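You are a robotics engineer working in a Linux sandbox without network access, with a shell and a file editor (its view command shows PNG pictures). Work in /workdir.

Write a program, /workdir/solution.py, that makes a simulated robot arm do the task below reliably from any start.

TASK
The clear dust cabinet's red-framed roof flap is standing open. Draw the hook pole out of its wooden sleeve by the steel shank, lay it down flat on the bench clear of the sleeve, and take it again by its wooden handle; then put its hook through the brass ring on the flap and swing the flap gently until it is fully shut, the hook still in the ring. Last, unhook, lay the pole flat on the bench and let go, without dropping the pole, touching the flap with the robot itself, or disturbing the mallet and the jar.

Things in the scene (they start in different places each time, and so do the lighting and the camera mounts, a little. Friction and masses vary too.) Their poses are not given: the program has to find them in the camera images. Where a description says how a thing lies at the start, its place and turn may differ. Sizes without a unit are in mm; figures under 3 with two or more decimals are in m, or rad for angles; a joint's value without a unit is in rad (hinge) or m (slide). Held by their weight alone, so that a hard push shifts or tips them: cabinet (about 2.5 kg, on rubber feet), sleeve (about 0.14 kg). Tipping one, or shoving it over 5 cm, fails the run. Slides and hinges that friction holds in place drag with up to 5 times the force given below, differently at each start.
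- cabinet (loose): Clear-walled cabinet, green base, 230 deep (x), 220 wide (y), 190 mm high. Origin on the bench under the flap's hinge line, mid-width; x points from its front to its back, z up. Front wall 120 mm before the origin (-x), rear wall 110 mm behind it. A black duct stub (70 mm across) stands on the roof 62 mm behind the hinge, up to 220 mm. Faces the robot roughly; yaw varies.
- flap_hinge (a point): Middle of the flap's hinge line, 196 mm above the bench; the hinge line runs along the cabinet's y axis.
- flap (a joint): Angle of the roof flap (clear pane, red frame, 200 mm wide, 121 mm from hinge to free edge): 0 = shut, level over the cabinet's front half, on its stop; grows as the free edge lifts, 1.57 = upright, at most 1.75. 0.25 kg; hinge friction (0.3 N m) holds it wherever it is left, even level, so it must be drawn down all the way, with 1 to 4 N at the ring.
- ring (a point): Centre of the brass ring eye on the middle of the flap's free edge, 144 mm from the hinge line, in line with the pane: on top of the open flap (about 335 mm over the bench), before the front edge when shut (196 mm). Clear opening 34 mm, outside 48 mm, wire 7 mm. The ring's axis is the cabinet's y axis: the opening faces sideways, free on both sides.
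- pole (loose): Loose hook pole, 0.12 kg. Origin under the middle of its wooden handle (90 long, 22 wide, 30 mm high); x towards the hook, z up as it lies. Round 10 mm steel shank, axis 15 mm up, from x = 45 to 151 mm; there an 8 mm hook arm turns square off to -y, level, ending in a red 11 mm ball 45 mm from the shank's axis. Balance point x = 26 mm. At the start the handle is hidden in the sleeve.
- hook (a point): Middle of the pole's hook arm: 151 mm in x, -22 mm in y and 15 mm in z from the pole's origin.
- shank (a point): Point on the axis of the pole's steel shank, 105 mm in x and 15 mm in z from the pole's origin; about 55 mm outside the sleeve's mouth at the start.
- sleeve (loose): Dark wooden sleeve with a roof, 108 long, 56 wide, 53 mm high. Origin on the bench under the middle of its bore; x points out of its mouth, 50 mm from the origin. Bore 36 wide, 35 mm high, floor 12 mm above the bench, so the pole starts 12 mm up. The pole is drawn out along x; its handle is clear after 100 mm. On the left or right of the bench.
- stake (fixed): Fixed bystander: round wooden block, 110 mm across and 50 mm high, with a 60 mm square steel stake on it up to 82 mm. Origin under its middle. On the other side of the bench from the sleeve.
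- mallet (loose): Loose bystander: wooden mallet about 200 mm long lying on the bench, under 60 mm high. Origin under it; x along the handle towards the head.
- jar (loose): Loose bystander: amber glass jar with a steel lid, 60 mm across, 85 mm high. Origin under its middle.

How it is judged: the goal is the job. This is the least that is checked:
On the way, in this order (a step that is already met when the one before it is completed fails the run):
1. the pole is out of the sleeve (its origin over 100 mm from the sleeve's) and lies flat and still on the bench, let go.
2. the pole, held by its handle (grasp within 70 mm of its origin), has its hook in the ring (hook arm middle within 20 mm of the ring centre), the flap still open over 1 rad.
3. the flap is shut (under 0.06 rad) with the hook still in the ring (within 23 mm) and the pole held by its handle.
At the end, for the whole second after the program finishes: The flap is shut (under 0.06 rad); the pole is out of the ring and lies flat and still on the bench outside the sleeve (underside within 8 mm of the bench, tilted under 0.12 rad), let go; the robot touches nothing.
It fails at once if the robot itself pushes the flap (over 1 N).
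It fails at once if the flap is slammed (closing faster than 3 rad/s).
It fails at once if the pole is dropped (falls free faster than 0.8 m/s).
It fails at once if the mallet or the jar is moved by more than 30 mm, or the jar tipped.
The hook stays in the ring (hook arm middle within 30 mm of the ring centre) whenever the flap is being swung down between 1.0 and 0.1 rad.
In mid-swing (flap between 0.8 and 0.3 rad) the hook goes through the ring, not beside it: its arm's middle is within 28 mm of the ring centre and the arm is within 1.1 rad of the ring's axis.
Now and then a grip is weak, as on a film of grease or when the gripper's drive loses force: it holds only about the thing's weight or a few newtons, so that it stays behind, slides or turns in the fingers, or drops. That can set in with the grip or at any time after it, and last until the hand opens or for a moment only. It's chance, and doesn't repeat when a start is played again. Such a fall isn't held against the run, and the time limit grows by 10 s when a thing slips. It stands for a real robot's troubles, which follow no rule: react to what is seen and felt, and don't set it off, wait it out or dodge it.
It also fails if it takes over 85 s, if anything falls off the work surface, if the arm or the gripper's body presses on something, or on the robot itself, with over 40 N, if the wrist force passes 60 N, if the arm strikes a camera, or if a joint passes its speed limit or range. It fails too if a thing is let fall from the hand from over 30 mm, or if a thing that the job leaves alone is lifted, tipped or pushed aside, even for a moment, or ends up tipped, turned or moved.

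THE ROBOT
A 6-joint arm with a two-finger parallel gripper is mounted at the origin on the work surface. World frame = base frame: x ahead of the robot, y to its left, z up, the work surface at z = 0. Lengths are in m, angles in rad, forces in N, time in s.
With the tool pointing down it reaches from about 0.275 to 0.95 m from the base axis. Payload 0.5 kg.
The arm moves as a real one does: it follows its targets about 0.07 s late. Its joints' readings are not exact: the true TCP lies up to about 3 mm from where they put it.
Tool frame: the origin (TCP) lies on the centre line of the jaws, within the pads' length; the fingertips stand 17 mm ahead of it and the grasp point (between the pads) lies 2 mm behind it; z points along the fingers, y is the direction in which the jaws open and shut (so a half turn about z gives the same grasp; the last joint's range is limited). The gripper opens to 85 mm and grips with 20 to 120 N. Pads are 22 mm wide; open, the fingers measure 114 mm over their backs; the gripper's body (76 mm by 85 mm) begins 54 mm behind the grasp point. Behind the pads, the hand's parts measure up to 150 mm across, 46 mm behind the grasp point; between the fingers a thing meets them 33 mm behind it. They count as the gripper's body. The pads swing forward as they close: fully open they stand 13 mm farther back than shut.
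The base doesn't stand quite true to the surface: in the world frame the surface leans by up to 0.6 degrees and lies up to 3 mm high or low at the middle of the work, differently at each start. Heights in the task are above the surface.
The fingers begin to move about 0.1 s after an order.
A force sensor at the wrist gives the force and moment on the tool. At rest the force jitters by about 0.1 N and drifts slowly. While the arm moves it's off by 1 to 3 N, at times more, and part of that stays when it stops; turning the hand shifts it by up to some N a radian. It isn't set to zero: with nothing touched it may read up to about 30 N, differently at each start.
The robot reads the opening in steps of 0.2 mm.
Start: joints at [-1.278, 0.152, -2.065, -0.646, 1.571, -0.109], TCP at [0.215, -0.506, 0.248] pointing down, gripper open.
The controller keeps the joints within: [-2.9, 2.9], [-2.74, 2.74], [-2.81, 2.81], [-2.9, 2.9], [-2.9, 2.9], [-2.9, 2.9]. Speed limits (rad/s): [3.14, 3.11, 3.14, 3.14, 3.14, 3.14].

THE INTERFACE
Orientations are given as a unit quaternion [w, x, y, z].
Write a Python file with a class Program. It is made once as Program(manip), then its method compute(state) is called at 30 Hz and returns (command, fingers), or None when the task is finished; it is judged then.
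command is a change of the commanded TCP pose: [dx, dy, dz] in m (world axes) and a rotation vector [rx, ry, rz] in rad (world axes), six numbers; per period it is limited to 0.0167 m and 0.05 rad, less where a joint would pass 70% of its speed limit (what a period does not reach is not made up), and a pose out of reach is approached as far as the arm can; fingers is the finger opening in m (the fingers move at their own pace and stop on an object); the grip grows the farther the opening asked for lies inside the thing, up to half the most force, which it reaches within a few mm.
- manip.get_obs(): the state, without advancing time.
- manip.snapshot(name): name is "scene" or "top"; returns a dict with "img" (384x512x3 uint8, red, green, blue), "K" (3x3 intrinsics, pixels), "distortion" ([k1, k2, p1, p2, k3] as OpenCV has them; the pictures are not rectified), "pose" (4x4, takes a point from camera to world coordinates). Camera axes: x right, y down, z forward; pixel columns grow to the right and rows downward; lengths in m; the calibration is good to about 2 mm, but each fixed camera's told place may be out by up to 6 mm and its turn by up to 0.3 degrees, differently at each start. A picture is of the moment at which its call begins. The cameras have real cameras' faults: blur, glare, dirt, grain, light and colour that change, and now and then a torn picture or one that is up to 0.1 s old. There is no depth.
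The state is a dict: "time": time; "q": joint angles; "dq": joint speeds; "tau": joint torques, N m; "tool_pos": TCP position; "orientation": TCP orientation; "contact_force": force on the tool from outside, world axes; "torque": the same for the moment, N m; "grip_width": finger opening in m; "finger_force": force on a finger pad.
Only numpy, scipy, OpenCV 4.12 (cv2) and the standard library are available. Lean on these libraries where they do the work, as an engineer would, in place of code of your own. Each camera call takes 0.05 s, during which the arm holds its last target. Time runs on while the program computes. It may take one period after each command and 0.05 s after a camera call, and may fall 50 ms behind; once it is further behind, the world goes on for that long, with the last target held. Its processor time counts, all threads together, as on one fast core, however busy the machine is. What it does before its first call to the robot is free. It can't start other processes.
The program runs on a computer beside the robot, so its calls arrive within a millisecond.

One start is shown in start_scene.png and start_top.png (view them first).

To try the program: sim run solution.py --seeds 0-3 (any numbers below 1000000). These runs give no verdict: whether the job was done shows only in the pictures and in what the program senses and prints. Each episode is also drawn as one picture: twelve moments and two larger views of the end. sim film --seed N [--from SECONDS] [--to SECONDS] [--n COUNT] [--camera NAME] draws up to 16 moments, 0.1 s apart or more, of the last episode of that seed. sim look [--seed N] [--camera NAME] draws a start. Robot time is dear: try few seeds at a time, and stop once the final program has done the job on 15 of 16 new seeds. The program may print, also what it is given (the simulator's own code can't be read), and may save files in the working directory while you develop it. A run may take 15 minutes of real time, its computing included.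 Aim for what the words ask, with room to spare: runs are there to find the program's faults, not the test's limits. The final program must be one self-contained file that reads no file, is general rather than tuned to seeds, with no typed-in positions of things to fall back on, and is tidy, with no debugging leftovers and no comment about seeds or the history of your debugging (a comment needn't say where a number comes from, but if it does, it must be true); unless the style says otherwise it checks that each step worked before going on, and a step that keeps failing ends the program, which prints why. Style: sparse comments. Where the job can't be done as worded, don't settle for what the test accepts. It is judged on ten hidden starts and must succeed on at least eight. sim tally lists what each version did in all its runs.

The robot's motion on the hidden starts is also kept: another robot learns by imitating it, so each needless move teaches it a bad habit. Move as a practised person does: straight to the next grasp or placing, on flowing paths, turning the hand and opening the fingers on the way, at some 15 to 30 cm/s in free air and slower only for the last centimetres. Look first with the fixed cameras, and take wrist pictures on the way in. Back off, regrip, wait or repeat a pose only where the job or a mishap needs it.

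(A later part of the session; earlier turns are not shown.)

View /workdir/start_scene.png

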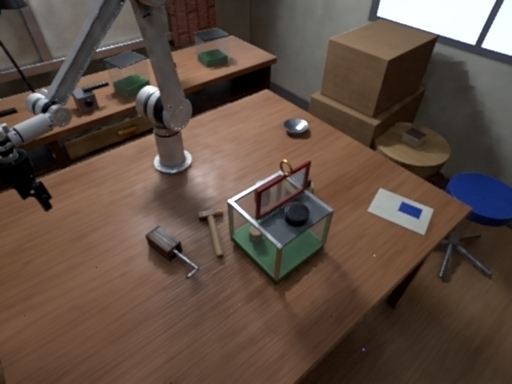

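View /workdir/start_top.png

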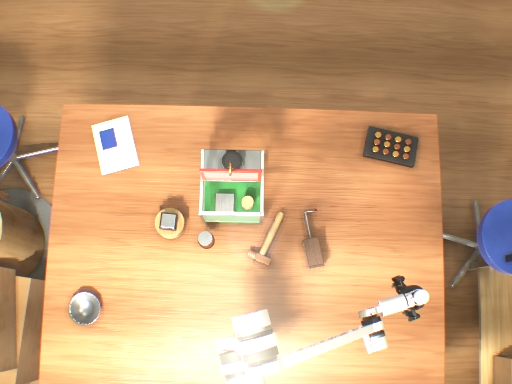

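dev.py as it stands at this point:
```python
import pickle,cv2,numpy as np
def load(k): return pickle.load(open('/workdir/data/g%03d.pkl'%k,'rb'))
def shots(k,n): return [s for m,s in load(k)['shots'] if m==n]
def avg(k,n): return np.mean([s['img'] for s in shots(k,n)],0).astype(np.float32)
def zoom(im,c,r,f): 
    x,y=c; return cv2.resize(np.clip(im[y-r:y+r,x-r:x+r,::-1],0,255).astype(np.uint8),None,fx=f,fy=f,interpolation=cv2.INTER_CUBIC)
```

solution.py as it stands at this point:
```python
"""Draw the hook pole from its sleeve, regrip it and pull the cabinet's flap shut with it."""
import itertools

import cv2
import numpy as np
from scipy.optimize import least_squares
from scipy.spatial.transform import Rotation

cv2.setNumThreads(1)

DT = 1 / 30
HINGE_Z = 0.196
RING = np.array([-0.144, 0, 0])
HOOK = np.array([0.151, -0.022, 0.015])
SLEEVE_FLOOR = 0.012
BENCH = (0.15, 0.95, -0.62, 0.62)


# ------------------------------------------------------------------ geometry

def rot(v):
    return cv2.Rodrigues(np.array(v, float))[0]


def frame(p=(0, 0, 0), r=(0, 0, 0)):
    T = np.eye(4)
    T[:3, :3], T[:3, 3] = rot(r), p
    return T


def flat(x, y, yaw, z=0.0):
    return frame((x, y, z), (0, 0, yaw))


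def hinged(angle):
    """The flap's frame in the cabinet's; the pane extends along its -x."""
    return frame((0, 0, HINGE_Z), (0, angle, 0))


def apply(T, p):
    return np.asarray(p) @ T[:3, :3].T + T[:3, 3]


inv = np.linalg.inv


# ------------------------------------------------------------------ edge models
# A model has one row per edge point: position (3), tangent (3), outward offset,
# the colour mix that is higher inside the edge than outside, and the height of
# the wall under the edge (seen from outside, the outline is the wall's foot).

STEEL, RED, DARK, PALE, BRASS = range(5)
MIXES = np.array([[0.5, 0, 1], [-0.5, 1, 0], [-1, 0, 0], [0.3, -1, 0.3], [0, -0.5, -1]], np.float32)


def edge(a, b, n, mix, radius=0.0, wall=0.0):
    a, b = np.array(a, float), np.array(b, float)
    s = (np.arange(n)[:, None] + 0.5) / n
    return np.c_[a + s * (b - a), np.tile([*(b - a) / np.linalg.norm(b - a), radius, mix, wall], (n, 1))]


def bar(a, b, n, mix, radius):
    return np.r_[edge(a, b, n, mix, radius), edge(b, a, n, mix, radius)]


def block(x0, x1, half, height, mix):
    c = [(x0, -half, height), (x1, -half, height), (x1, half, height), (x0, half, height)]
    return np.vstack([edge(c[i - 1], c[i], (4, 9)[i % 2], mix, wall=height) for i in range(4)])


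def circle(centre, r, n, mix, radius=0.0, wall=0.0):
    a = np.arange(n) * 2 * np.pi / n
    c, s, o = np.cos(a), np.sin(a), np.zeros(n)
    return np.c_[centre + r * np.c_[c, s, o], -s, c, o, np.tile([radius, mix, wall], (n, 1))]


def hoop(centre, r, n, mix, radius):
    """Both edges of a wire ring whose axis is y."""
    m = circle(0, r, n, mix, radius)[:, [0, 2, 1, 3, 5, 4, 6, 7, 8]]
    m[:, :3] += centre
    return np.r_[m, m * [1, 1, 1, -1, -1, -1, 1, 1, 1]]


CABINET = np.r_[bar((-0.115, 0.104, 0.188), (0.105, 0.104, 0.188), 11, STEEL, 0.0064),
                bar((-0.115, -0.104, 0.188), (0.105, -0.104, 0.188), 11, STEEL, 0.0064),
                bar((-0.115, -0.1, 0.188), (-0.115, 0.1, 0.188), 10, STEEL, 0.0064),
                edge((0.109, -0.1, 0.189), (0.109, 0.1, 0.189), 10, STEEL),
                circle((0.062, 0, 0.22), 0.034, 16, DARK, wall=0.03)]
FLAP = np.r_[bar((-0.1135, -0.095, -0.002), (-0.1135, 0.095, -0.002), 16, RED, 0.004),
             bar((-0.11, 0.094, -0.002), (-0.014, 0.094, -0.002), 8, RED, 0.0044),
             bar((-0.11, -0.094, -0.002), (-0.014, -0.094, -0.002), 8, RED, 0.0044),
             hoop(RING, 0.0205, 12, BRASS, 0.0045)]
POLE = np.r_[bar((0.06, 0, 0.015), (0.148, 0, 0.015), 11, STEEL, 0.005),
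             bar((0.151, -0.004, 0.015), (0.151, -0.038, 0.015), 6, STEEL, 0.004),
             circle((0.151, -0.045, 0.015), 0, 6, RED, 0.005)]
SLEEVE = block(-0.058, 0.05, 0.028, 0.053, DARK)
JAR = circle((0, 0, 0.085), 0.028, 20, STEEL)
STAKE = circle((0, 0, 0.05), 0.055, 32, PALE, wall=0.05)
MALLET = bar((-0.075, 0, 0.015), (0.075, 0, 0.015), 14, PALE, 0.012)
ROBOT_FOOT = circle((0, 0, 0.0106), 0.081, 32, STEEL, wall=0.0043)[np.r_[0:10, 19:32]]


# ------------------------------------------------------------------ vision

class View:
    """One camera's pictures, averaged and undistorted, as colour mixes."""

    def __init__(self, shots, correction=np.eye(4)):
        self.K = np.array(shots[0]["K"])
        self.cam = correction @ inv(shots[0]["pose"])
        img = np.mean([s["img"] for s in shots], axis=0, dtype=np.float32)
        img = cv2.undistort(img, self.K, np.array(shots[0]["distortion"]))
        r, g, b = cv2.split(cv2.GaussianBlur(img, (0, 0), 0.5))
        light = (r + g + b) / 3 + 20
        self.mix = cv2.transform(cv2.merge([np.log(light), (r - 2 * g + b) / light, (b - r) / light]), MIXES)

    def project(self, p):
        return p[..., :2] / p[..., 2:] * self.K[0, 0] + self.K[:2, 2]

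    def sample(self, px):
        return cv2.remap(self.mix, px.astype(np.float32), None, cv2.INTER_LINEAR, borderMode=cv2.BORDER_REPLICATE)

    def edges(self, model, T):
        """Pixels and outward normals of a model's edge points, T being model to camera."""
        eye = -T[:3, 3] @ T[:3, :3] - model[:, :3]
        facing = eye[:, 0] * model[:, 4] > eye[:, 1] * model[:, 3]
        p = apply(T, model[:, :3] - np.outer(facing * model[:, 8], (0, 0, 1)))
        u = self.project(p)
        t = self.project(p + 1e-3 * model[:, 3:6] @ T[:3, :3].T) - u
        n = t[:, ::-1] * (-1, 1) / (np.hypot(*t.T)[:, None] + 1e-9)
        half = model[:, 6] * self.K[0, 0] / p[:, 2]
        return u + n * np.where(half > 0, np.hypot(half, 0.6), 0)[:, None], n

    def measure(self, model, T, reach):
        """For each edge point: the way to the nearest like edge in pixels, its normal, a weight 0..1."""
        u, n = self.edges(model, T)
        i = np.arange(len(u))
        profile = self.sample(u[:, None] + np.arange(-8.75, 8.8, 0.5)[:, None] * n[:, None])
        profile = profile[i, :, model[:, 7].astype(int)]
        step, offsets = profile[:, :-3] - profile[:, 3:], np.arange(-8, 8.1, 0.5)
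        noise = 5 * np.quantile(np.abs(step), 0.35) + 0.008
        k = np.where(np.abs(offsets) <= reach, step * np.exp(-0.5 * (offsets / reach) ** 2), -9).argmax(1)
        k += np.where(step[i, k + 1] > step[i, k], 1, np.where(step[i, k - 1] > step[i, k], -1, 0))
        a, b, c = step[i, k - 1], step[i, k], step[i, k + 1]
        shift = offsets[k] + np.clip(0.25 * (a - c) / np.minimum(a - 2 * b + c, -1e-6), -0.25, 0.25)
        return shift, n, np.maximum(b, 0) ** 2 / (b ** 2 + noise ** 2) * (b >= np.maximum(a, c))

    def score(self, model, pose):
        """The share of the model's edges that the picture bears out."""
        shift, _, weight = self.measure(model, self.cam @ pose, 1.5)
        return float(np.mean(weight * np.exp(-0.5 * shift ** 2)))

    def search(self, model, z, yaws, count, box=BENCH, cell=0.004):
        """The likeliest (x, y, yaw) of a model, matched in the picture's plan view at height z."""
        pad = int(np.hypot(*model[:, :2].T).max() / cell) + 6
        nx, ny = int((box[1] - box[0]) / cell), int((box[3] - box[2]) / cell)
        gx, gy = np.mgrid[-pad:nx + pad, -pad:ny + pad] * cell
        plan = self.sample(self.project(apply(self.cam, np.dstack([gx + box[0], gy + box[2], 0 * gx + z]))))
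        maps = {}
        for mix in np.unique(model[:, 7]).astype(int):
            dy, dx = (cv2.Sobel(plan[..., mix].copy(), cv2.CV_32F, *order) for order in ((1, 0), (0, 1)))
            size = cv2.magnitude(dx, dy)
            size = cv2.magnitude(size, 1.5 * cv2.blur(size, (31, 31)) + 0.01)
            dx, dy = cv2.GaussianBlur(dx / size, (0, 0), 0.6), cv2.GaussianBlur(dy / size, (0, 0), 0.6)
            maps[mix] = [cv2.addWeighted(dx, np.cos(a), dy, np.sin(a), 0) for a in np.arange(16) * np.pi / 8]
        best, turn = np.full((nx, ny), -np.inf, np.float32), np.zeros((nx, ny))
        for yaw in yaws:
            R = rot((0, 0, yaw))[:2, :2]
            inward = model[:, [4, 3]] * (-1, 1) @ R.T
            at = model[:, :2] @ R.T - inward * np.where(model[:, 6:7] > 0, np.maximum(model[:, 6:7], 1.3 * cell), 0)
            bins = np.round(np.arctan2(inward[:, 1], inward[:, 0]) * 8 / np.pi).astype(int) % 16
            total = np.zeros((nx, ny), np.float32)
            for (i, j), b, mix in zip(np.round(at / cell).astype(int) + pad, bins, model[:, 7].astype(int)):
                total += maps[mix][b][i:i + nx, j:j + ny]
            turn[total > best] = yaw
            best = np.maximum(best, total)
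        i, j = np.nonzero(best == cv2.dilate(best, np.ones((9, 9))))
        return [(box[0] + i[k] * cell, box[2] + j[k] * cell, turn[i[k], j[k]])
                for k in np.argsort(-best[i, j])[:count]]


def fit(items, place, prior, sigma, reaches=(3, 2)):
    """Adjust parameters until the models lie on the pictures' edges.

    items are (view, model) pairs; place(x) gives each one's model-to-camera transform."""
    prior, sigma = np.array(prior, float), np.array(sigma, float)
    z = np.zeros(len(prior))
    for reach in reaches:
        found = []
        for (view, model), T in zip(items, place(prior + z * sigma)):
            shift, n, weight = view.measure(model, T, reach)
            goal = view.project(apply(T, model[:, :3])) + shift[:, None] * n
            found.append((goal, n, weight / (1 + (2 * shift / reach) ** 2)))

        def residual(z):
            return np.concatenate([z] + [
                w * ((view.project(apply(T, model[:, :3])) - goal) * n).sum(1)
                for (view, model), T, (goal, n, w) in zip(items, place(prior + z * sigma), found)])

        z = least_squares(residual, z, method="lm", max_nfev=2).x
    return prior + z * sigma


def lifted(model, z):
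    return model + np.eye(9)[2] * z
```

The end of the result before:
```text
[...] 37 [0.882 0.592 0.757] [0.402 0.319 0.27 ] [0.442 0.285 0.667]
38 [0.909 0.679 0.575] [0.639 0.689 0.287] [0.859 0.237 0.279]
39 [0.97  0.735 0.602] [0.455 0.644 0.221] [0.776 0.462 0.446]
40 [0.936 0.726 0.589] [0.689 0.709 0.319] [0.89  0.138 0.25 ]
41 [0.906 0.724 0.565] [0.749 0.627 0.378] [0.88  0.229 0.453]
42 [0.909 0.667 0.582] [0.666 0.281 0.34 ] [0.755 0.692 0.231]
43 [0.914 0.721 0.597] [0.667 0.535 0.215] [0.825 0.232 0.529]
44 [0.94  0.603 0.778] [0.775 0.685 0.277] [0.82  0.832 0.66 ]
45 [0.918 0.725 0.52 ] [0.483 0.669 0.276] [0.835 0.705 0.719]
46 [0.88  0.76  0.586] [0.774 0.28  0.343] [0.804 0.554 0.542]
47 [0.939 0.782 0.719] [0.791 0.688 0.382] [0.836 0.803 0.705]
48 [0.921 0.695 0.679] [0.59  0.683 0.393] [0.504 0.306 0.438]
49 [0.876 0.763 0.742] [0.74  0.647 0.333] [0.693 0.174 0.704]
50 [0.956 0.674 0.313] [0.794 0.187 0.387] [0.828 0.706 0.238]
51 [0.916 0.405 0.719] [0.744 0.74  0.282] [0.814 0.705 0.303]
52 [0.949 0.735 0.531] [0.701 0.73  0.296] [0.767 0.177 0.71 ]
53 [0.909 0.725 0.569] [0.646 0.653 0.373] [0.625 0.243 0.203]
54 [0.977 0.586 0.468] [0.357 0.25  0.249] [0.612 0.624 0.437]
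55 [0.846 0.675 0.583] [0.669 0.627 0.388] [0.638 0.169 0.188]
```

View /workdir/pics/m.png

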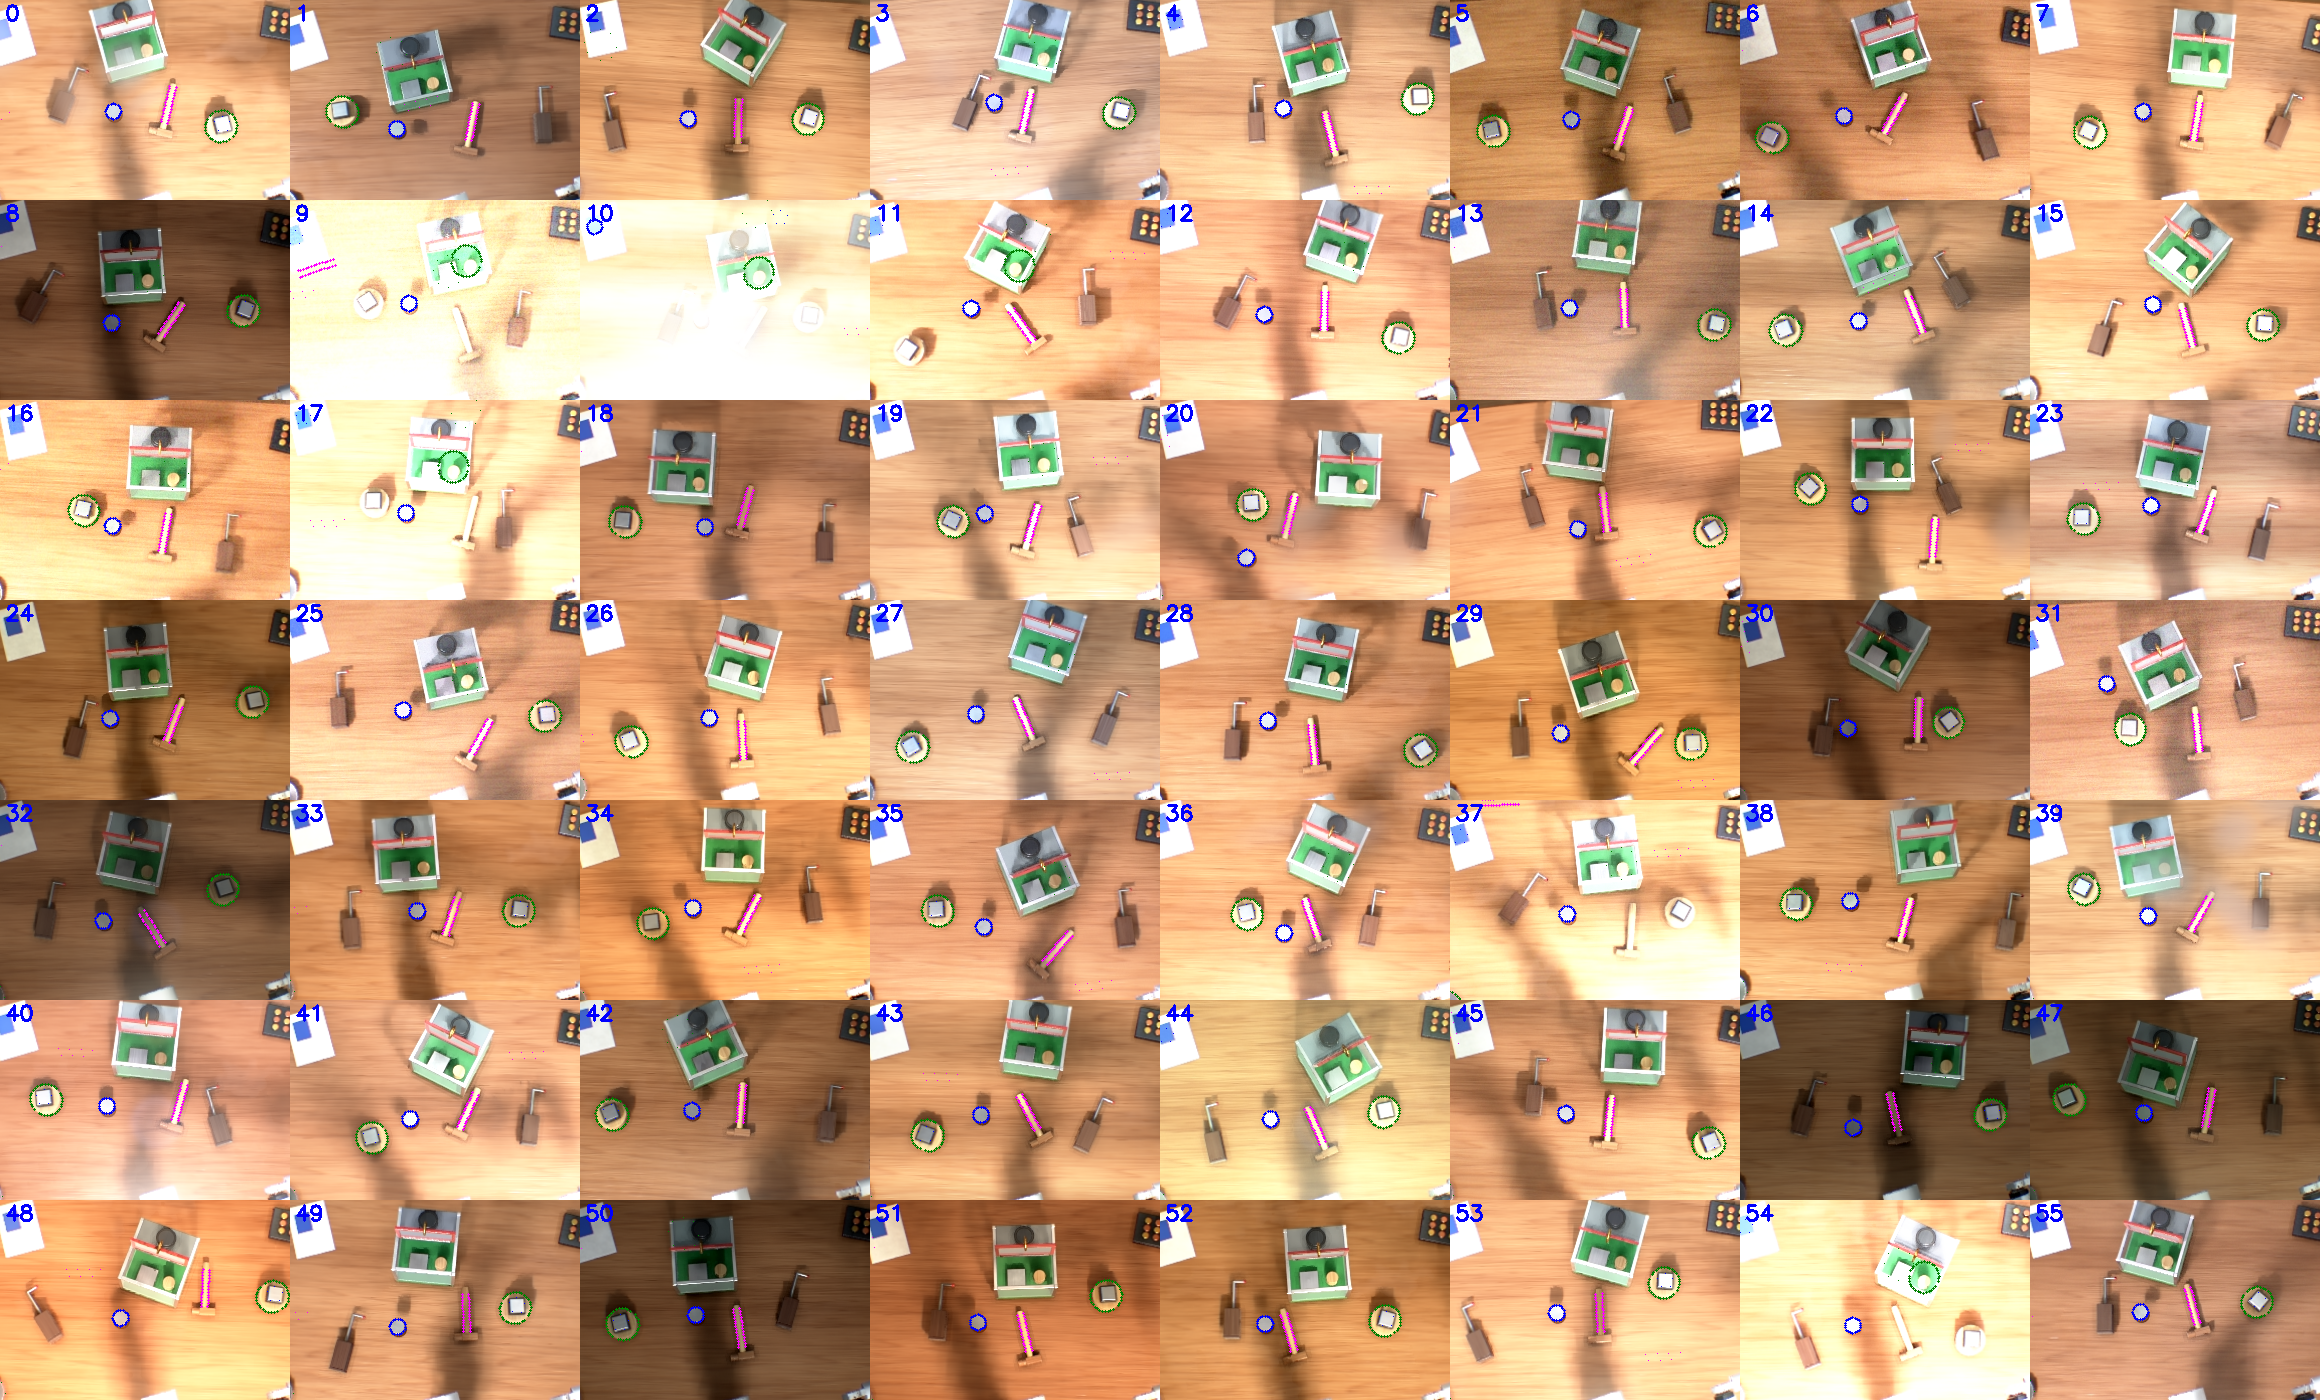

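```bash
cd /workdir; python3 - <<'E'
s=open('solution.py').read()
s=s.replace("[0.3, -1, 0.3]","[1, -1, 0.5]")
s=s[:s.index("def lifted")]
s+='''def locate(view, model, z, yaws, box=BENCH, allowed=lambda x: True):
    """Score and (x, y, yaw) of the best match of a model that stands on the bench."""
    found = [(0.0, None)]
    for guess in filter(allowed, view.search(model, z, yaws, 5, box)):
        x = fit([(view, model)], lambda x: [view.cam @ flat(*x)], guess, (0.02, 0.02, 0.1))
        found.append((view.score(model, flat(*x)), x))
    return max(found, key=lambda f: f[0])


# ------------------------------------------------------------------ paths and clearance
# The hand's frame is the tool's turned z up. On paths a hand pose is (x, y, z, yaw, pitch, roll).

FLIP = np.diag([1.0, -1, -1])
POLE_BALLS = np.array([(x, 0, 0.015, 0.014) for x in (-0.035, -0.012, 0.012, 0.035)]
                      + [(x, 0, 0.015, 0.006) for x in (0.07, 0.09, 0.11, 0.13, 0.151)]
                      + [(0.151, y, 0.015, 0.006) for y in (-0.022, -0.045)])


def hand_balls(opening):
    side = [(opening / 2 + 0.007, -0.005, 0.012), (opening / 2 + 0.012, 0.022, 0.015),
            (0.048 + 0.1 * opening, 0.062, 0.019), (0.04, 0.085, 0.022)]
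    column = [(0, 0, z, 0.047) for z in (0.1, 0.14, 0.18)] + [(0, 0, z, 0.06) for z in (0.23, 0.28, 0.33)]
    return np.array([(0, s * y, z, r) for y, z, r in side for s in (1, -1)] + column)


def to_pose(T):
    yaw, pitch, roll = Rotation.from_matrix(T[:3, :3]).as_euler("ZYX")
    radial = np.arctan2(T[1, 3], T[0, 3])
    twist = np.clip((yaw - radial + np.pi) % (2 * np.pi) - np.pi, -2.7, 2.7)
    return np.r_[T[:3, 3], radial + twist, pitch, roll]


def to_frame(pose):
    return frame(pose[:3], Rotation.from_euler("ZYX", pose[3:]).as_rotvec())


def raised(pose, height):
    return pose + np.eye(6)[2] * height


def solid(T, centre, half, rounding=0.0):
    """An obstacle: a box whose upright sides are grown by `rounding`."""
    return inv(T @ frame(centre)), np.array(half), rounding


def clearance(poses, balls, solids):
    """For each hand pose, the least gap between the balls it carries and the solids."""
    poses = np.atleast_2d(poses)
    R = Rotation.from_euler("ZYX", poses[:, 3:]).as_matrix()
    points = balls[:, :3] @ R.transpose(0, 2, 1) + poses[:, None, :3]
    gap = np.full(len(poses), np.inf)
    for T, half, rounding in solids:
        d = np.abs(apply(T, points)) - half
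        side = np.linalg.norm(np.maximum(d[..., :2], 0), axis=2) + np.minimum(d[..., :2].max(2), 0) - rounding
        dist = np.hypot(np.maximum(side, 0), np.maximum(d[..., 2], 0)) + np.minimum(np.maximum(side, d[..., 2]), 0)
        gap = np.minimum(gap, (dist - balls[:, 3]).min(1))
    return gap


def arc_length(path):
    return np.r_[0, np.cumsum(np.linalg.norm(np.diff(path, axis=0) * (1, 1, 1, 0.2, 0.2, 0.2), axis=1) + 1e-9)]


def resample(path, along, at):
    return np.column_stack([np.interp(at, along, column) for column in path.T])


def rounded(corners):
    """An evenly sampled path along the corners, each of them cut by a parabola."""
    corners = np.array(corners)
    legs, last = np.diff(arc_length(corners)), len(corners) - 2
    t = np.linspace(0, 1, 16)[:, None]
    parts = [corners[:1]]
    for i in range(1, last + 1):
        a, b, c = corners[i - 1:i + 2]
        a = b + (a - b) * min(0.7 if i == 1 else 0.5, 0.15 / legs[i - 1])
        c = b + (c - b) * min(0.7 if i == last else 0.5, 0.15 / legs[i])
        parts.append((1 - t) ** 2 * a + 2 * t * (1 - t) * b + t ** 2 * c)
    path = np.vstack(parts + [corners[-1:]])
    s = arc_length(path)
    return resample(path, s, np.linspace(0, s[-1], int(s[-1] / 0.004) + 3))


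def timed(path, speed, last_speed=None, last=0.0):
    """One pose per period, starting and stopping softly; the `last` metres at `last_speed`."""
    s = arc_length(path)
    at = np.linspace(0, s[-1], 400)
    left = np.maximum(s[-1] - last - at[1:], 0)
    v = np.minimum(speed, np.sqrt((last_speed or speed) ** 2 + 1.2 * left))
    t = np.r_[0, np.cumsum(np.diff(at) / v)]
    at = np.interp(np.arange(0, t[-1] + DT, DT), t, at)
    window = np.hanning(int(6 + 36 * speed))[1:-1]
    at = np.convolve(np.pad(at, len(window) - 1, mode="edge"), window / window.sum(), "valid")
    return resample(path, s, at[1:])


def route(lead_out, lead_in, balls, solids):
    """The shortest of a few flowing paths between two leads that keeps clear of the solids."""
    a, b = lead_out[-1], lead_in[0]
    detours = [[]]
    for share, up, inward in itertools.product((0.15, 0.5, 0.85), (0, 0.06, 0.12, 0.2), (-0.06, 0, 0.06, 0.12, 0.2)):
        via = raised(a + share * (b - a), up)
        via[:2] *= 1 - inward / np.hypot(*via[:2])
        detours.append([via])
    detours.sort(key=lambda via: arc_length(np.array([a, *via, b]))[-1] + 0.01 * len(via))
    best = (-np.inf, None)
    for via in detours:
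        path = rounded([*lead_out, *via, *lead_in])
        probes = np.r_[path[:-1:3], path[-1:]]
        s = arc_length(probes)
        gap = np.minimum(clearance(probes, balls, solids), np.hypot(*probes[:, :2].T) - 0.275)
        ends = np.minimum(gap[0] + 0.2 * np.maximum(s - 0.12, 0), gap[-1] + 0.2 * np.maximum(s[-1] - s - 0.12, 0))
        spare = (gap - np.minimum(0.03, ends - 0.003)).min()
        if spare >= 0:
            return path
        best = max(best, (spare, path), key=lambda c: c[0])
    return best[1]


# ------------------------------------------------------------------ the job

AIR_SPEED = 0.3
SHANK_OPENING, HANDLE_OPENING = 0.044, 0.052
HANDLE_GRASP = frame((0.028, 0, 0.023))
DRAW = 0.125
NOSE_UP = 0.25
STANDOFF = 0.055


class Mishap(Exception):
    """A step did not work."""


class Program:
    def __init__(self, manip):
        self.manip = manip
        self.corrections = {"scene": np.eye(4), "top": np.eye(4)}
        self.fingers = 0.085
        self.steps = self.run()

    def compute(self, state):
        self.state = state
        command = next(self.steps, None)
        return None if command is None else (command, self.fingers)

    # -------------------------------------------------------------- moving and feeling

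    def hand(self):
        T = frame(self.state["tool_pos"])
        T[:3, :3] = Rotation.from_quat(self.state["orientation"], scalar_first=True).as_matrix() @ FLIP
        return T

    def force(self):
        return np.array(self.state["contact_force"])

    def step(self, pose):
        turn = Rotation.from_euler("ZYX", pose[3:]) * Rotation.from_euler("ZYX", self.pose[3:]).inv()
        command = np.r_[pose[:3] - self.pose[:3], turn.as_rotvec()]
        self.pose = pose
        return command

    def follow(self, poses, stop=lambda: False):
        """Go through the poses; True if `stop` cut the move short."""
        for pose in poses:
            if stop():
                return True
            yield self.step(pose)
        return False

    def hold(self, seconds):
        yield from self.follow([self.pose] * round(seconds / DT))

    def pushed(self, direction, limit):
        zero = self.force()
        return lambda: (self.force() - zero) @ direction > limit

    def close(self):
        self.fingers = 0.0
        widths = []
        while len(widths) < 60 and (len(widths) < 8 or widths[-3] - widths[-1] > 0.0003):
            widths.append(self.state["grip_width"])
            yield self.step(self.pose)
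        return self.state["grip_width"]

    def open(self, opening):
        self.fingers = opening
        for _ in range(45):
            if self.state["grip_width"] > opening - 0.012:
                return
            yield self.step(self.pose)

    # -------------------------------------------------------------- looking

    def look(self, count):
        shots = [[self.manip.snapshot(name) for name in self.corrections] for _ in range(count)]
        return [View(taken, correction) for taken, correction in zip(zip(*shots), self.corrections.values())]

    def survey(self, views):
        """Find everything, and the cameras' errors from where both see the same things."""
        scene, top = views
        seen, cabinet = locate(top, CABINET, 0.19, np.arange(-1.3, 1.31, 0.065), (0.4, 1.0, -0.4, 0.4))
        if seen < 0.35:
            raise Mishap("cannot find the cabinet")
        angle = max(np.arange(0.9, 1.8, 0.04), key=lambda a: top.score(FLAP, flat(*cabinet) @ hinged(a)))

        def outside(x):
            return np.abs(apply(inv(flat(*cabinet)), (x[0], x[1], 0))).max() > 0.13

        work = (0.2, 0.8, -0.55, 0.55)
        sheathed = np.r_[SLEEVE, POLE + np.eye(9)[2] * SLEEVE_FLOOR]
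        seen, sleeve = locate(top, sheathed, 0.04, np.arange(-np.pi, np.pi, 0.08), work, outside)
        if seen < 0.3:
            raise Mishap("cannot find the sleeve")
        print("seen", seen)

        def unpack(x):
            bench = frame((0.55, 0, x[12]), (x[13], x[14], 0)) @ frame((-0.55, 0, 0))
            return ([frame(x[0:3], x[3:6]), frame(x[6:9], x[9:12])], bench,
                    bench @ flat(*x[15:18]), x[18], bench @ flat(*x[19:22]))

        def place(x):
            errors, _, cabinet, angle, sleeve = unpack(x)
            cams = [error @ view.cam for error, view in zip(errors, views)]
            return [cam @ T for cam in cams for T in (cabinet, cabinet @ hinged(angle), sleeve)] + cams[:1]

        items = [(view, model) for view in views for model in (CABINET, FLAP, sheathed)] + [(scene, ROBOT_FOOT)]
        sigma = np.r_[2 * ([0.003] * 3 + [0.0025] * 3), 0.0017, 0.005, 0.005, 0.03, 0.03, 0.1, 0.2, 0.03, 0.03, 0.1]
        x = fit(items, place, np.r_[np.zeros(15), cabinet, angle, sleeve], sigma, (5, 4, 2.5, 1.5))
        errors, self.bench, self.cabinet, self.angle, self.sleeve = unpack(x)
        self.corrections = dict(zip(self.corrections, errors))
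        self.pole = self.sleeve @ frame((0, 0, SLEEVE_FLOOR))

        top.cam = errors[1] @ top.cam
        self.bystanders = []
        for model, z, yaws, least, half, rounding in (
                (JAR, 0.085, [0], 0.7, (0, 0, 0.085), 0.03),
                (STAKE, 0.04, [0], 0.5, (0, 0, 0.082), 0.055),
                (MALLET, 0.015, np.arange(0, np.pi, 0.1), 0.5, (0.115, 0.03, 0.04), 0.01)):
            seen, x = locate(top, model, z, yaws, work, outside)
            if seen > least:
                self.bystanders.append(solid(flat(*x), (0, 0, 0), half, rounding))

    def find_pole_in_hand(self, views):
        hand = self.hand()

        def place(x):
            return [view.cam @ hand @ frame(x[:3], x[3:]) @ self.grip for view in views]

        sigma = (0.01, 0.003, 0.006, 0.01, 0.04, 0.01)
        x = fit([(view, POLE) for view in views], place, np.zeros(6), sigma, (6, 4, 2.5, 1.5))
        self.grip = frame(x[:3], x[3:]) @ self.grip
        print("in hand", np.round(x * 1000, 1), [round(v.score(POLE, hand @ self.grip), 2) for v in views])

    # -------------------------------------------------------------- planning

    def solids(self):
        flap = self.cabinet @ hinged(self.angle)
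        return self.bystanders + [solid(self.cabinet, (-0.005, 0, 0.1), (0.115, 0.11, 0.1)),
                                  solid(self.cabinet, (0.062, 0, 0.2), (0, 0, 0.02), 0.035),
                                  solid(flap, (-0.06, 0, 0), (0.061, 0.1, 0.006)),
                                  solid(flap, RING, (0.024, 0.004, 0.024))]

    def sleeve_solid(self):
        return solid(self.sleeve, (-0.004, 0, 0), (0.054, 0.028, 0.053))

    def laden(self, grip):
        return np.r_[hand_balls(0.022), np.c_[apply(grip, POLE_BALLS[:, :3]), POLE_BALLS[:, 3]]]

    def fly(self, lead_out, lead_in, balls):
        """A path over the low things on the bench and round the tall ones."""
        return route([self.pose, *lead_out], lead_in, balls, self.solids() + [self.sleeve_solid()])

    def plan_draw(self):
        """Where to take the shank, and the hand's path out, bent away from whatever stands near."""
        solids, plans = self.solids(), []
        out = apply(inv(self.sleeve), self.pole[:3, 3])[0]
        for bend in sorted(np.arange(-0.6, 0.61, 0.1), key=abs):
            poles = [self.sleeve @ flat(0.05, 0, bend * u ** 2, SLEEVE_FLOOR + 0.0025)
                     @ frame((out + u * (DRAW - out) - 0.05, 0, 0)) for u in np.linspace(0, 1, 12)]
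            spot = poles[-1] @ frame((0, 0, -SLEEVE_FLOOR - 0.0025))
            at_handle = clearance(to_pose(spot @ HANDLE_GRASP), hand_balls(HANDLE_OPENING), solids)[0]
            for along in (0.085, 0.11):
                grasp = frame((along, 0, 0.021))
                path = np.array([to_pose(T @ grasp) for T in poles])
                gap = min(at_handle, clearance(path, self.laden(inv(grasp)), solids).min(),
                          clearance(path[[0, -1]], hand_balls(SHANK_OPENING), solids).min())
                plans.append((min(gap, 0.025) - 0.012 * abs(bend) - 0.1 * along, gap, grasp, path, spot))
            if plans[-2][1] > 0.025:
                break
        return max(plans, key=lambda plan: plan[0])[1:]

    def at_ring(self, angle, aside=0.0, ahead=0.0):
        """The hand pose that has the hook on the axis of the ring, the flap being at this angle."""
        ring = apply(hinged(angle), RING) + (ahead, aside, 0)
        return to_pose(self.cabinet @ frame(ring, (0, -NOSE_UP, 0)) @ frame(-HOOK) @ inv(self.grip))

    # -------------------------------------------------------------- steps

    def draw(self):
        gap, grasp, path, self.spot = self.plan_draw()
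        print("gap", gap)
        goal = to_pose(self.pole @ grasp)
        self.fingers = SHANK_OPENING
        approach = self.fly([], [raised(goal, 0.11), goal], hand_balls(SHANK_OPENING))
        yield from self.follow(timed(approach, AIR_SPEED, 0.08, 0.015))
        width = yield from self.close()
        print("shank", width, self.state["time"])
        self.grip = inv(grasp)
        yield from self.follow(timed(np.r_[[self.pose], path[:1], path[1:]], 0.15))
        down = raised(to_pose(self.spot @ grasp), -0.004)
        touched = yield from self.follow(timed(np.array([self.pose, down]), 0.04), self.pushed((0, 0, 1), 3))
        print("touched", touched, self.pose - down)
        yield from self.open(HANDLE_OPENING)
        self.pole = self.spot

    def take_handle(self):
        goal = to_pose(self.pole @ HANDLE_GRASP)
        yield from self.follow(timed(rounded([self.pose, raised((self.pose + goal) / 2, 0.025), goal]), 0.15))
        width = yield from self.close()
        print("handle", width, self.state["time"])
        self.grip = inv(HANDLE_GRASP)

    def hook(self):
        goal = self.at_ring(self.angle, STANDOFF)
        path = self.fly([raised(self.pose, 0.12)], [self.at_ring(self.angle, STANDOFF + 0.01, -0.05), goal],
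                        self.laden(self.grip))
        yield from self.follow(timed(path, AIR_SPEED))
        yield from self.hold(0.1)
        self.find_pole_in_hand(self.look(2))
        path = rounded([self.pose, self.at_ring(self.angle, STANDOFF - 0.012), self.at_ring(self.angle)])
        hit = yield from self.follow(timed(path, 0.07), self.pushed(self.cabinet[:3, 1], 4))
        print("hit", hit, self.state["time"])

    def swing(self):
        path = np.array([self.at_ring(a) for a in np.linspace(self.angle, -0.17, 60)])
        zero = self.force()
        hit = yield from self.follow(timed(path, 0.12, 0.03, 0.025), lambda: np.linalg.norm(self.force() - zero) > 14)
        print("shut", hit, self.state["time"])
        self.angle = 0.0
        yield from self.hold(0.2)
        self.look(1)

    def put_away(self):
        goal = to_pose(self.spot @ inv(self.grip))
        yield from self.follow(timed(rounded([self.pose, self.at_ring(0), self.at_ring(0, 0.01), self.at_ring(0, STANDOFF)]), 0.08))
        self.look(1)
        path = self.fly([self.at_ring(0, STANDOFF + 0.01, -0.04)], [raised(goal, 0.12), raised(goal, 0.012)], self.laden(self.grip))
        yield from self.follow(timed(path, AIR_SPEED))
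        touched = yield from self.follow(timed(np.array([self.pose, raised(goal, -0.008)]), 0.03), self.pushed((0, 0, 1), 3))
        print("touched", touched, self.pose - goal)
        yield from self.open(HANDLE_OPENING)
        yield from self.follow(timed(np.array([self.pose, raised(self.pose, 0.08)]), 0.2))
        self.look(1)

    def run(self):
        self.pose = to_pose(self.hand())
        self.survey(self.look(3))
        yield from self.draw()
        yield from self.take_handle()
        yield from self.hook()
        yield from self.swing()
        yield from self.put_away()
'''
open('solution.py','w').write(s)
E
cat > trailer.py <<'E'


import pickle as _pk, glob as _gl, traceback as _tb
_Base = Program
class _M:
    def __init__(s, m, log): s.m, s.log = m, log
    def get_obs(s): return s.m.get_obs()
    def snapshot(s, n):
        st = s.m.get_obs(); r = s.m.snapshot(n); s.log['shots'].append((n, r, st)); return r
class Program(_Base):
    def __init__(s, m):
        s.log = {'shots': [], 'st': []}
        super().__init__(_M(m, s.log))
        s.name = '/workdir/logs/r%03d.pkl' % len(_gl.glob('/workdir/logs/r*.pkl'))
        open(s.name, 'wb').close(); print(s.name)
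    def compute(s, st):
        try: r = super().compute(st)
        except Exception: print(_tb.format_exc()); r = None
        g, ph = s.steps, []
        while g is not None and getattr(g, 'gi_frame', None): ph.append(g.gi_code.co_name); g = g.gi_yieldfrom
        s.log['st'].append(dict(st, cmd=s.pose.copy(), fingers=s.fingers, ph='/'.join(ph[1:])))
        if r is None or st['time'] > 82 or len(s.log['st']) % 150 == 0:
            L = dict(s.log, vars={k: v for k, v in vars(s).items() if k not in ('manip', 'steps', 'log') and not callable(v)})
            if r is not None: L['shots'] = []
            _pk.dump(L, open(s.name, 'wb'))
        return r
E
cat > go.sh <<'E'
#!/bin/bash
cd /workdir; mkdir -p logs; cat solution.py trailer.py > dbg.py; sim run dbg.py --seeds $1
E
chmod +x go.sh
cat > t4.py <<'E'
from dev import *
from solution import *
import time
np.set_printoptions(precision=3,suppress=True,linewidth=200)
for k in range(56):
    p=Program(None); p.state=load(k)['st']; p.pose=to_pose(p.hand())
    t=time.time()
    try: p.survey([View(shots(k,n)) for n in ('scene','top')])
    except Mishap as e: print(k,e); continue
    t1=time.time()
    gap,grasp,path,spot=p.plan_draw(); t2=time.time()
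    goal=to_pose(p.pole@grasp)
    a=p.fly([], [raised(goal, 0.11), goal], hand_balls(SHANK_OPENING)); t3=time.time()
    p.pose=to_pose(spot@HANDLE_GRASP); p.grip=inv(HANDLE_GRASP)
    b=p.fly([raised(p.pose, 0.12)], [p.at_ring(p.angle, STANDOFF + 0.01, -0.05), p.at_ring(p.angle, STANDOFF)],p.laden(p.grip)); t4=time.time()
    print(k,len(p.bystanders),'t',np.array([t1-t,t2-t1,t3-t2,t4-t3]),'gap %.3f along %.3f bend %.2f'%(gap,grasp[0,3],path[-1,3]-path[0,3]),'clr %.3f %.3f'%(clearance(a,hand_balls(.044),p.solids()).min(),clearance(b,p.laden(p.grip),p.solids()).min()),'len %.2f %.2f'%(arc_length(a)[-1],arc_length(b)[-1]),'rmin %.3f'%np.hypot(*p.at_ring(-.1)[:2]))
E
export OMP_NUM_THREADS=1 OPENBLAS_NUM_THREADS=1; python3 t4.py | paste - - | cut -c1-170
```

```text
seen 0.5926861122502186	0 3 t [0.307 0.018 0.004 0.049] gap 0.029 along 0.085 bend 0.30 clr 0.040 0.016 len 0.96 0.52 rmin 0.467
seen 0.585365116022421	1 3 t [0.269 0.003 0.002 0.007] gap 0.131 along 0.085 bend 0.00 clr 0.139 0.016 len 0.48 0.69 rmin 0.356
seen 0.7115926939149287	2 3 t [0.29  0.003 0.003 0.003] gap 0.204 along 0.085 bend -0.00 clr 0.072 0.017 len 1.11 0.58 rmin 0.528
seen 0.7268468667218747	3 3 t [0.334 0.048 0.003 0.003] gap 0.009 along 0.110 bend 0.60 clr 0.014 0.017 len 0.85 0.39 rmin 0.476
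seen 0.6972224391497875	4 3 t [0.288 0.057 0.017 0.022] gap 0.035 along 0.110 bend 0.00 clr 0.034 0.017 len 0.92 0.47 rmin 0.396
seen 0.5866809015083635	5 3 t [0.296 0.003 0.002 0.055] gap 0.044 along 0.085 bend 0.00 clr 0.056 0.015 len 0.56 0.68 rmin 0.450
seen 0.6873384359566788	6 3 t [0.26  0.003 0.002 0.007] gap 0.115 along 0.085 bend 0.00 clr 0.198 0.015 len 0.50 0.54 rmin 0.466
seen 0.6740611420596863	7 3 t [0.263 0.003 0.002 0.009] gap 0.163 along 0.085 bend 0.00 clr 0.163 0.017 len 0.45 0.62 rmin 0.436
seen 0.5470423205297177	8 3 t [0.255 0.003 0.007 0.026] gap 0.075 along 0.085 bend -0.00 clr 0.036 0.016 len 1.04 0.51 rmin 0.364
seen 0.5603020254036947	9 3 t [0.25  0.003 0.002 0.007] gap 0.055 along 0.085 bend 0.00 clr 0.090 0.016 len 0.48 0.51 rmin 0.423
10 cannot find the sleeve	seen 0.5751324029240009
11 2 t [0.257 0.003 0.002 0.046] gap 0.076 along 0.085 bend 0.00 clr 0.142 0.017 len 0.59 0.71 rmin 0.494	seen 0.5024730524055891
12 3 t [0.308 0.003 0.002 0.003] gap 0.043 along 0.085 bend -0.00 clr 0.043 0.017 len 0.91 0.43 rmin 0.467	seen 0.4520710110660583
13 3 t [0.253 0.003 0.002 0.002] gap 0.049 along 0.085 bend 0.00 clr 0.048 0.017 len 0.93 0.39 rmin 0.483	seen 0.5804126283608166
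14 3 t [0.256 0.003 0.002 0.038] gap 0.030 along 0.085 bend 0.00 clr 0.064 0.017 len 0.68 0.59 rmin 0.407	seen 0.7910685281250291
15 3 t [0.256 0.003 0.002 0.006] gap 0.056 along 0.085 bend 0.00 clr 0.078 0.017 len 0.92 0.42 rmin 0.506	seen 0.5982589166986881
16 2 t [0.253 0.003 0.002 0.006] gap 0.089 along 0.085 bend -0.00 clr 0.125 0.014 len 0.47 0.54 rmin 0.391	seen 0.5388152391378522
17 2 t [0.257 0.019 0.002 0.012] gap 0.024 along 0.085 bend -0.20 clr 0.025 0.015 len 0.54 0.55 rmin 0.384	seen 0.6554673491482803
18 2 t [0.25  0.003 0.002 0.014] gap 0.168 along 0.085 bend 0.00 clr 0.194 0.017 len 0.45 0.78 rmin 0.412	seen 0.6931086726311703
19 3 t [0.269 0.038 0.002 0.006] gap 0.014 along 0.085 bend -0.60 clr 0.059 0.016 len 0.58 0.49 rmin 0.413	seen 0.6277769592926454
20 3 t [0.252 0.003 0.002 0.024] gap 0.110 along 0.085 bend -0.00 clr 0.110 0.017 len 0.45 0.61 rmin 0.369	seen 0.7263307334168729
21 2 t [0.311 0.037 0.002 0.005] gap 0.019 along 0.085 bend 0.00 clr 0.030 0.015 len 0.97 0.40 rmin 0.506	seen 0.6660670590224526
22 3 t [0.276 0.041 0.004 0.055] gap 0.016 along 0.085 bend -0.30 clr 0.036 0.017 len 0.67 0.64 rmin 0.388	seen 0.695511297317871
23 3 t [0.259 0.003 0.002 0.01 ] gap 0.105 along 0.085 bend -0.00 clr 0.115 0.015 len 0.42 0.64 rmin 0.404	seen 0.6370005945102878
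24 3 t [0.264 0.038 0.002 0.061] gap 0.011 along 0.085 bend 0.10 clr 0.011 0.017 len 0.91 0.50 rmin 0.378	seen 0.5747835266152886
25 3 t [0.259 0.003 0.007 0.02 ] gap 0.170 along 0.085 bend 0.00 clr 0.053 0.017 len 1.06 0.64 rmin 0.339	seen 0.735720036638826
26 3 t [0.261 0.003 0.002 0.041] gap 0.104 along 0.085 bend -0.00 clr 0.156 0.014 len 0.52 0.67 rmin 0.390	seen 0.6891176328521734
27 3 t [0.266 0.003 0.002 0.014] gap 0.128 along 0.085 bend -0.00 clr 0.128 0.016 len 0.45 0.59 rmin 0.470	seen 0.6181024629380669
28 3 t [0.258 0.003 0.002 0.002] gap 0.029 along 0.085 bend -0.00 clr 0.028 0.017 len 0.93 0.42 rmin 0.407	seen 0.6802899726150464
29 3 t [0.266 0.003 0.002 0.015] gap 0.075 along 0.085 bend 0.00 clr 0.036 0.017 len 0.97 0.51 rmin 0.337	seen 0.5347783945625392
30 3 t [0.297 0.038 0.002 0.009] gap 0.030 along 0.110 bend 0.10 clr 0.030 0.017 len 0.91 0.39 rmin 0.526	seen 0.585825885946423
31 3 t [0.265 0.003 0.002 0.025] gap 0.076 along 0.085 bend 0.00 clr 0.076 0.016 len 0.62 0.57 rmin 0.393	seen 0.6470741806946845
32 3 t [0.37  0.005 0.004 0.004] gap 0.102 along 0.085 bend -0.00 clr 0.059 0.017 len 1.02 0.40 rmin 0.416	seen 0.6043456054603604
33 3 t [0.276 0.003 0.002 0.013] gap 0.042 along 0.085 bend 0.00 clr 0.060 0.017 len 0.99 0.41 rmin 0.404	seen 0.7030798347382274
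34 3 t [0.395 0.006 0.004 0.053] gap 0.082 along 0.085 bend 0.00 clr 0.080 0.017 len 0.57 0.60 rmin 0.449	seen 0.6021006178348183
35 3 t [0.3   0.003 0.002 0.012] gap 0.093 along 0.085 bend 0.00 clr 0.101 0.017 len 0.49 0.55 rmin 0.386	seen 0.6737023496359843
36 3 t [0.271 0.004 0.002 0.053] gap 0.028 along 0.085 bend 0.00 clr 0.059 0.017 len 0.51 0.64 rmin 0.454	seen 0.6113956838860868
37 3 t [0.27  0.003 0.003 0.069] gap 0.029 along 0.085 bend 0.00 clr 0.032 0.017 len 0.96 0.59 rmin 0.416	seen 0.525580473994942
38 3 t [0.271 0.003 0.002 0.009] gap 0.148 along 0.085 bend 0.00 clr 0.172 0.015 len 0.42 0.59 rmin 0.444	seen 0.6662467442429864
39 2 t [0.266 0.003 0.002 0.008] gap 0.082 along 0.085 bend 0.00 clr 0.081 0.016 len 0.53 0.66 rmin 0.404	seen 0.6844883677438554
40 3 t [0.257 0.038 0.002 0.013] gap 0.024 along 0.085 bend -0.60 clr 0.038 0.016 len 0.56 0.58 rmin 0.446	seen 0.6988817597828404
41 3 t [0.273 0.004 0.002 0.027] gap 0.098 along 0.085 bend 0.00 clr 0.111 0.014 len 0.49 0.66 rmin 0.480	seen 0.5267794923703736
42 3 t [0.267 0.003 0.002 0.003] gap 0.224 along 0.085 bend 0.00 clr 0.224 0.017 len 0.47 0.64 rmin 0.449	seen 0.6452068785516829
43 3 t [0.303 0.003 0.002 0.016] gap 0.096 along 0.085 bend -0.00 clr 0.119 0.017 len 0.46 0.57 rmin 0.461	seen 0.7187993641337613
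44 3 t [0.286 0.003 0.003 0.009] gap 0.125 along 0.085 bend -0.00 clr 0.065 0.016 len 1.02 0.66 rmin 0.460	seen 0.516433605580639
45 2 t [0.289 0.044 0.004 0.004] gap 0.007 along 0.085 bend -0.10 clr 0.026 0.015 len 1.23 0.80 rmin 0.452	seen 0.5497178860818217
46 3 t [0.537 0.005 0.004 0.004] gap 0.108 along 0.085 bend -0.00 clr 0.065 0.015 len 0.95 0.52 rmin 0.420	seen 0.639798077519867
47 3 t [0.306 0.004 0.003 0.046] gap 0.124 along 0.085 bend 0.00 clr 0.129 0.015 len 0.49 0.77 rmin 0.418	seen 0.5804832000775182
48 3 t [0.3   0.003 0.003 0.003] gap 0.206 along 0.085 bend 0.00 clr 0.070 0.017 len 1.10 0.57 rmin 0.398	seen 0.760950919659199
49 3 t [0.383 0.005 0.004 0.01 ] gap 0.076 along 0.085 bend 0.00 clr 0.064 0.017 len 0.96 0.43 rmin 0.447	seen 0.5559360836543963
50 3 t [0.391 0.005 0.004 0.028] gap 0.112 along 0.085 bend 0.00 clr 0.121 0.017 len 0.55 0.64 rmin 0.406	seen 0.5055097835601358
51 3 t [0.371 0.005 0.004 0.01 ] gap 0.075 along 0.085 bend -0.00 clr 0.053 0.016 len 0.96 0.46 rmin 0.386	seen 0.5859216802616611
52 3 t [0.378 0.005 0.004 0.013] gap 0.073 along 0.085 bend -0.00 clr 0.045 0.017 len 0.94 0.47 rmin 0.382	seen 0.705048606417367
53 3 t [0.351 0.005 0.003 0.003] gap 0.224 along 0.085 bend -0.00 clr 0.088 0.017 len 1.11 0.60 rmin 0.449	seen 0.6310045122916631
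54 2 t [0.321 0.004 0.003 0.003] gap 0.106 along 0.085 bend 0.00 clr 0.062 0.017 len 0.99 0.52 rmin 0.406	seen 0.5555401200301239
55 3 t [0.312 0.043 0.003 0.003] gap 0.016 along 0.085 bend 0.40 clr 0.049 0.017 len 0.95 0.40 rmin 0.480
```

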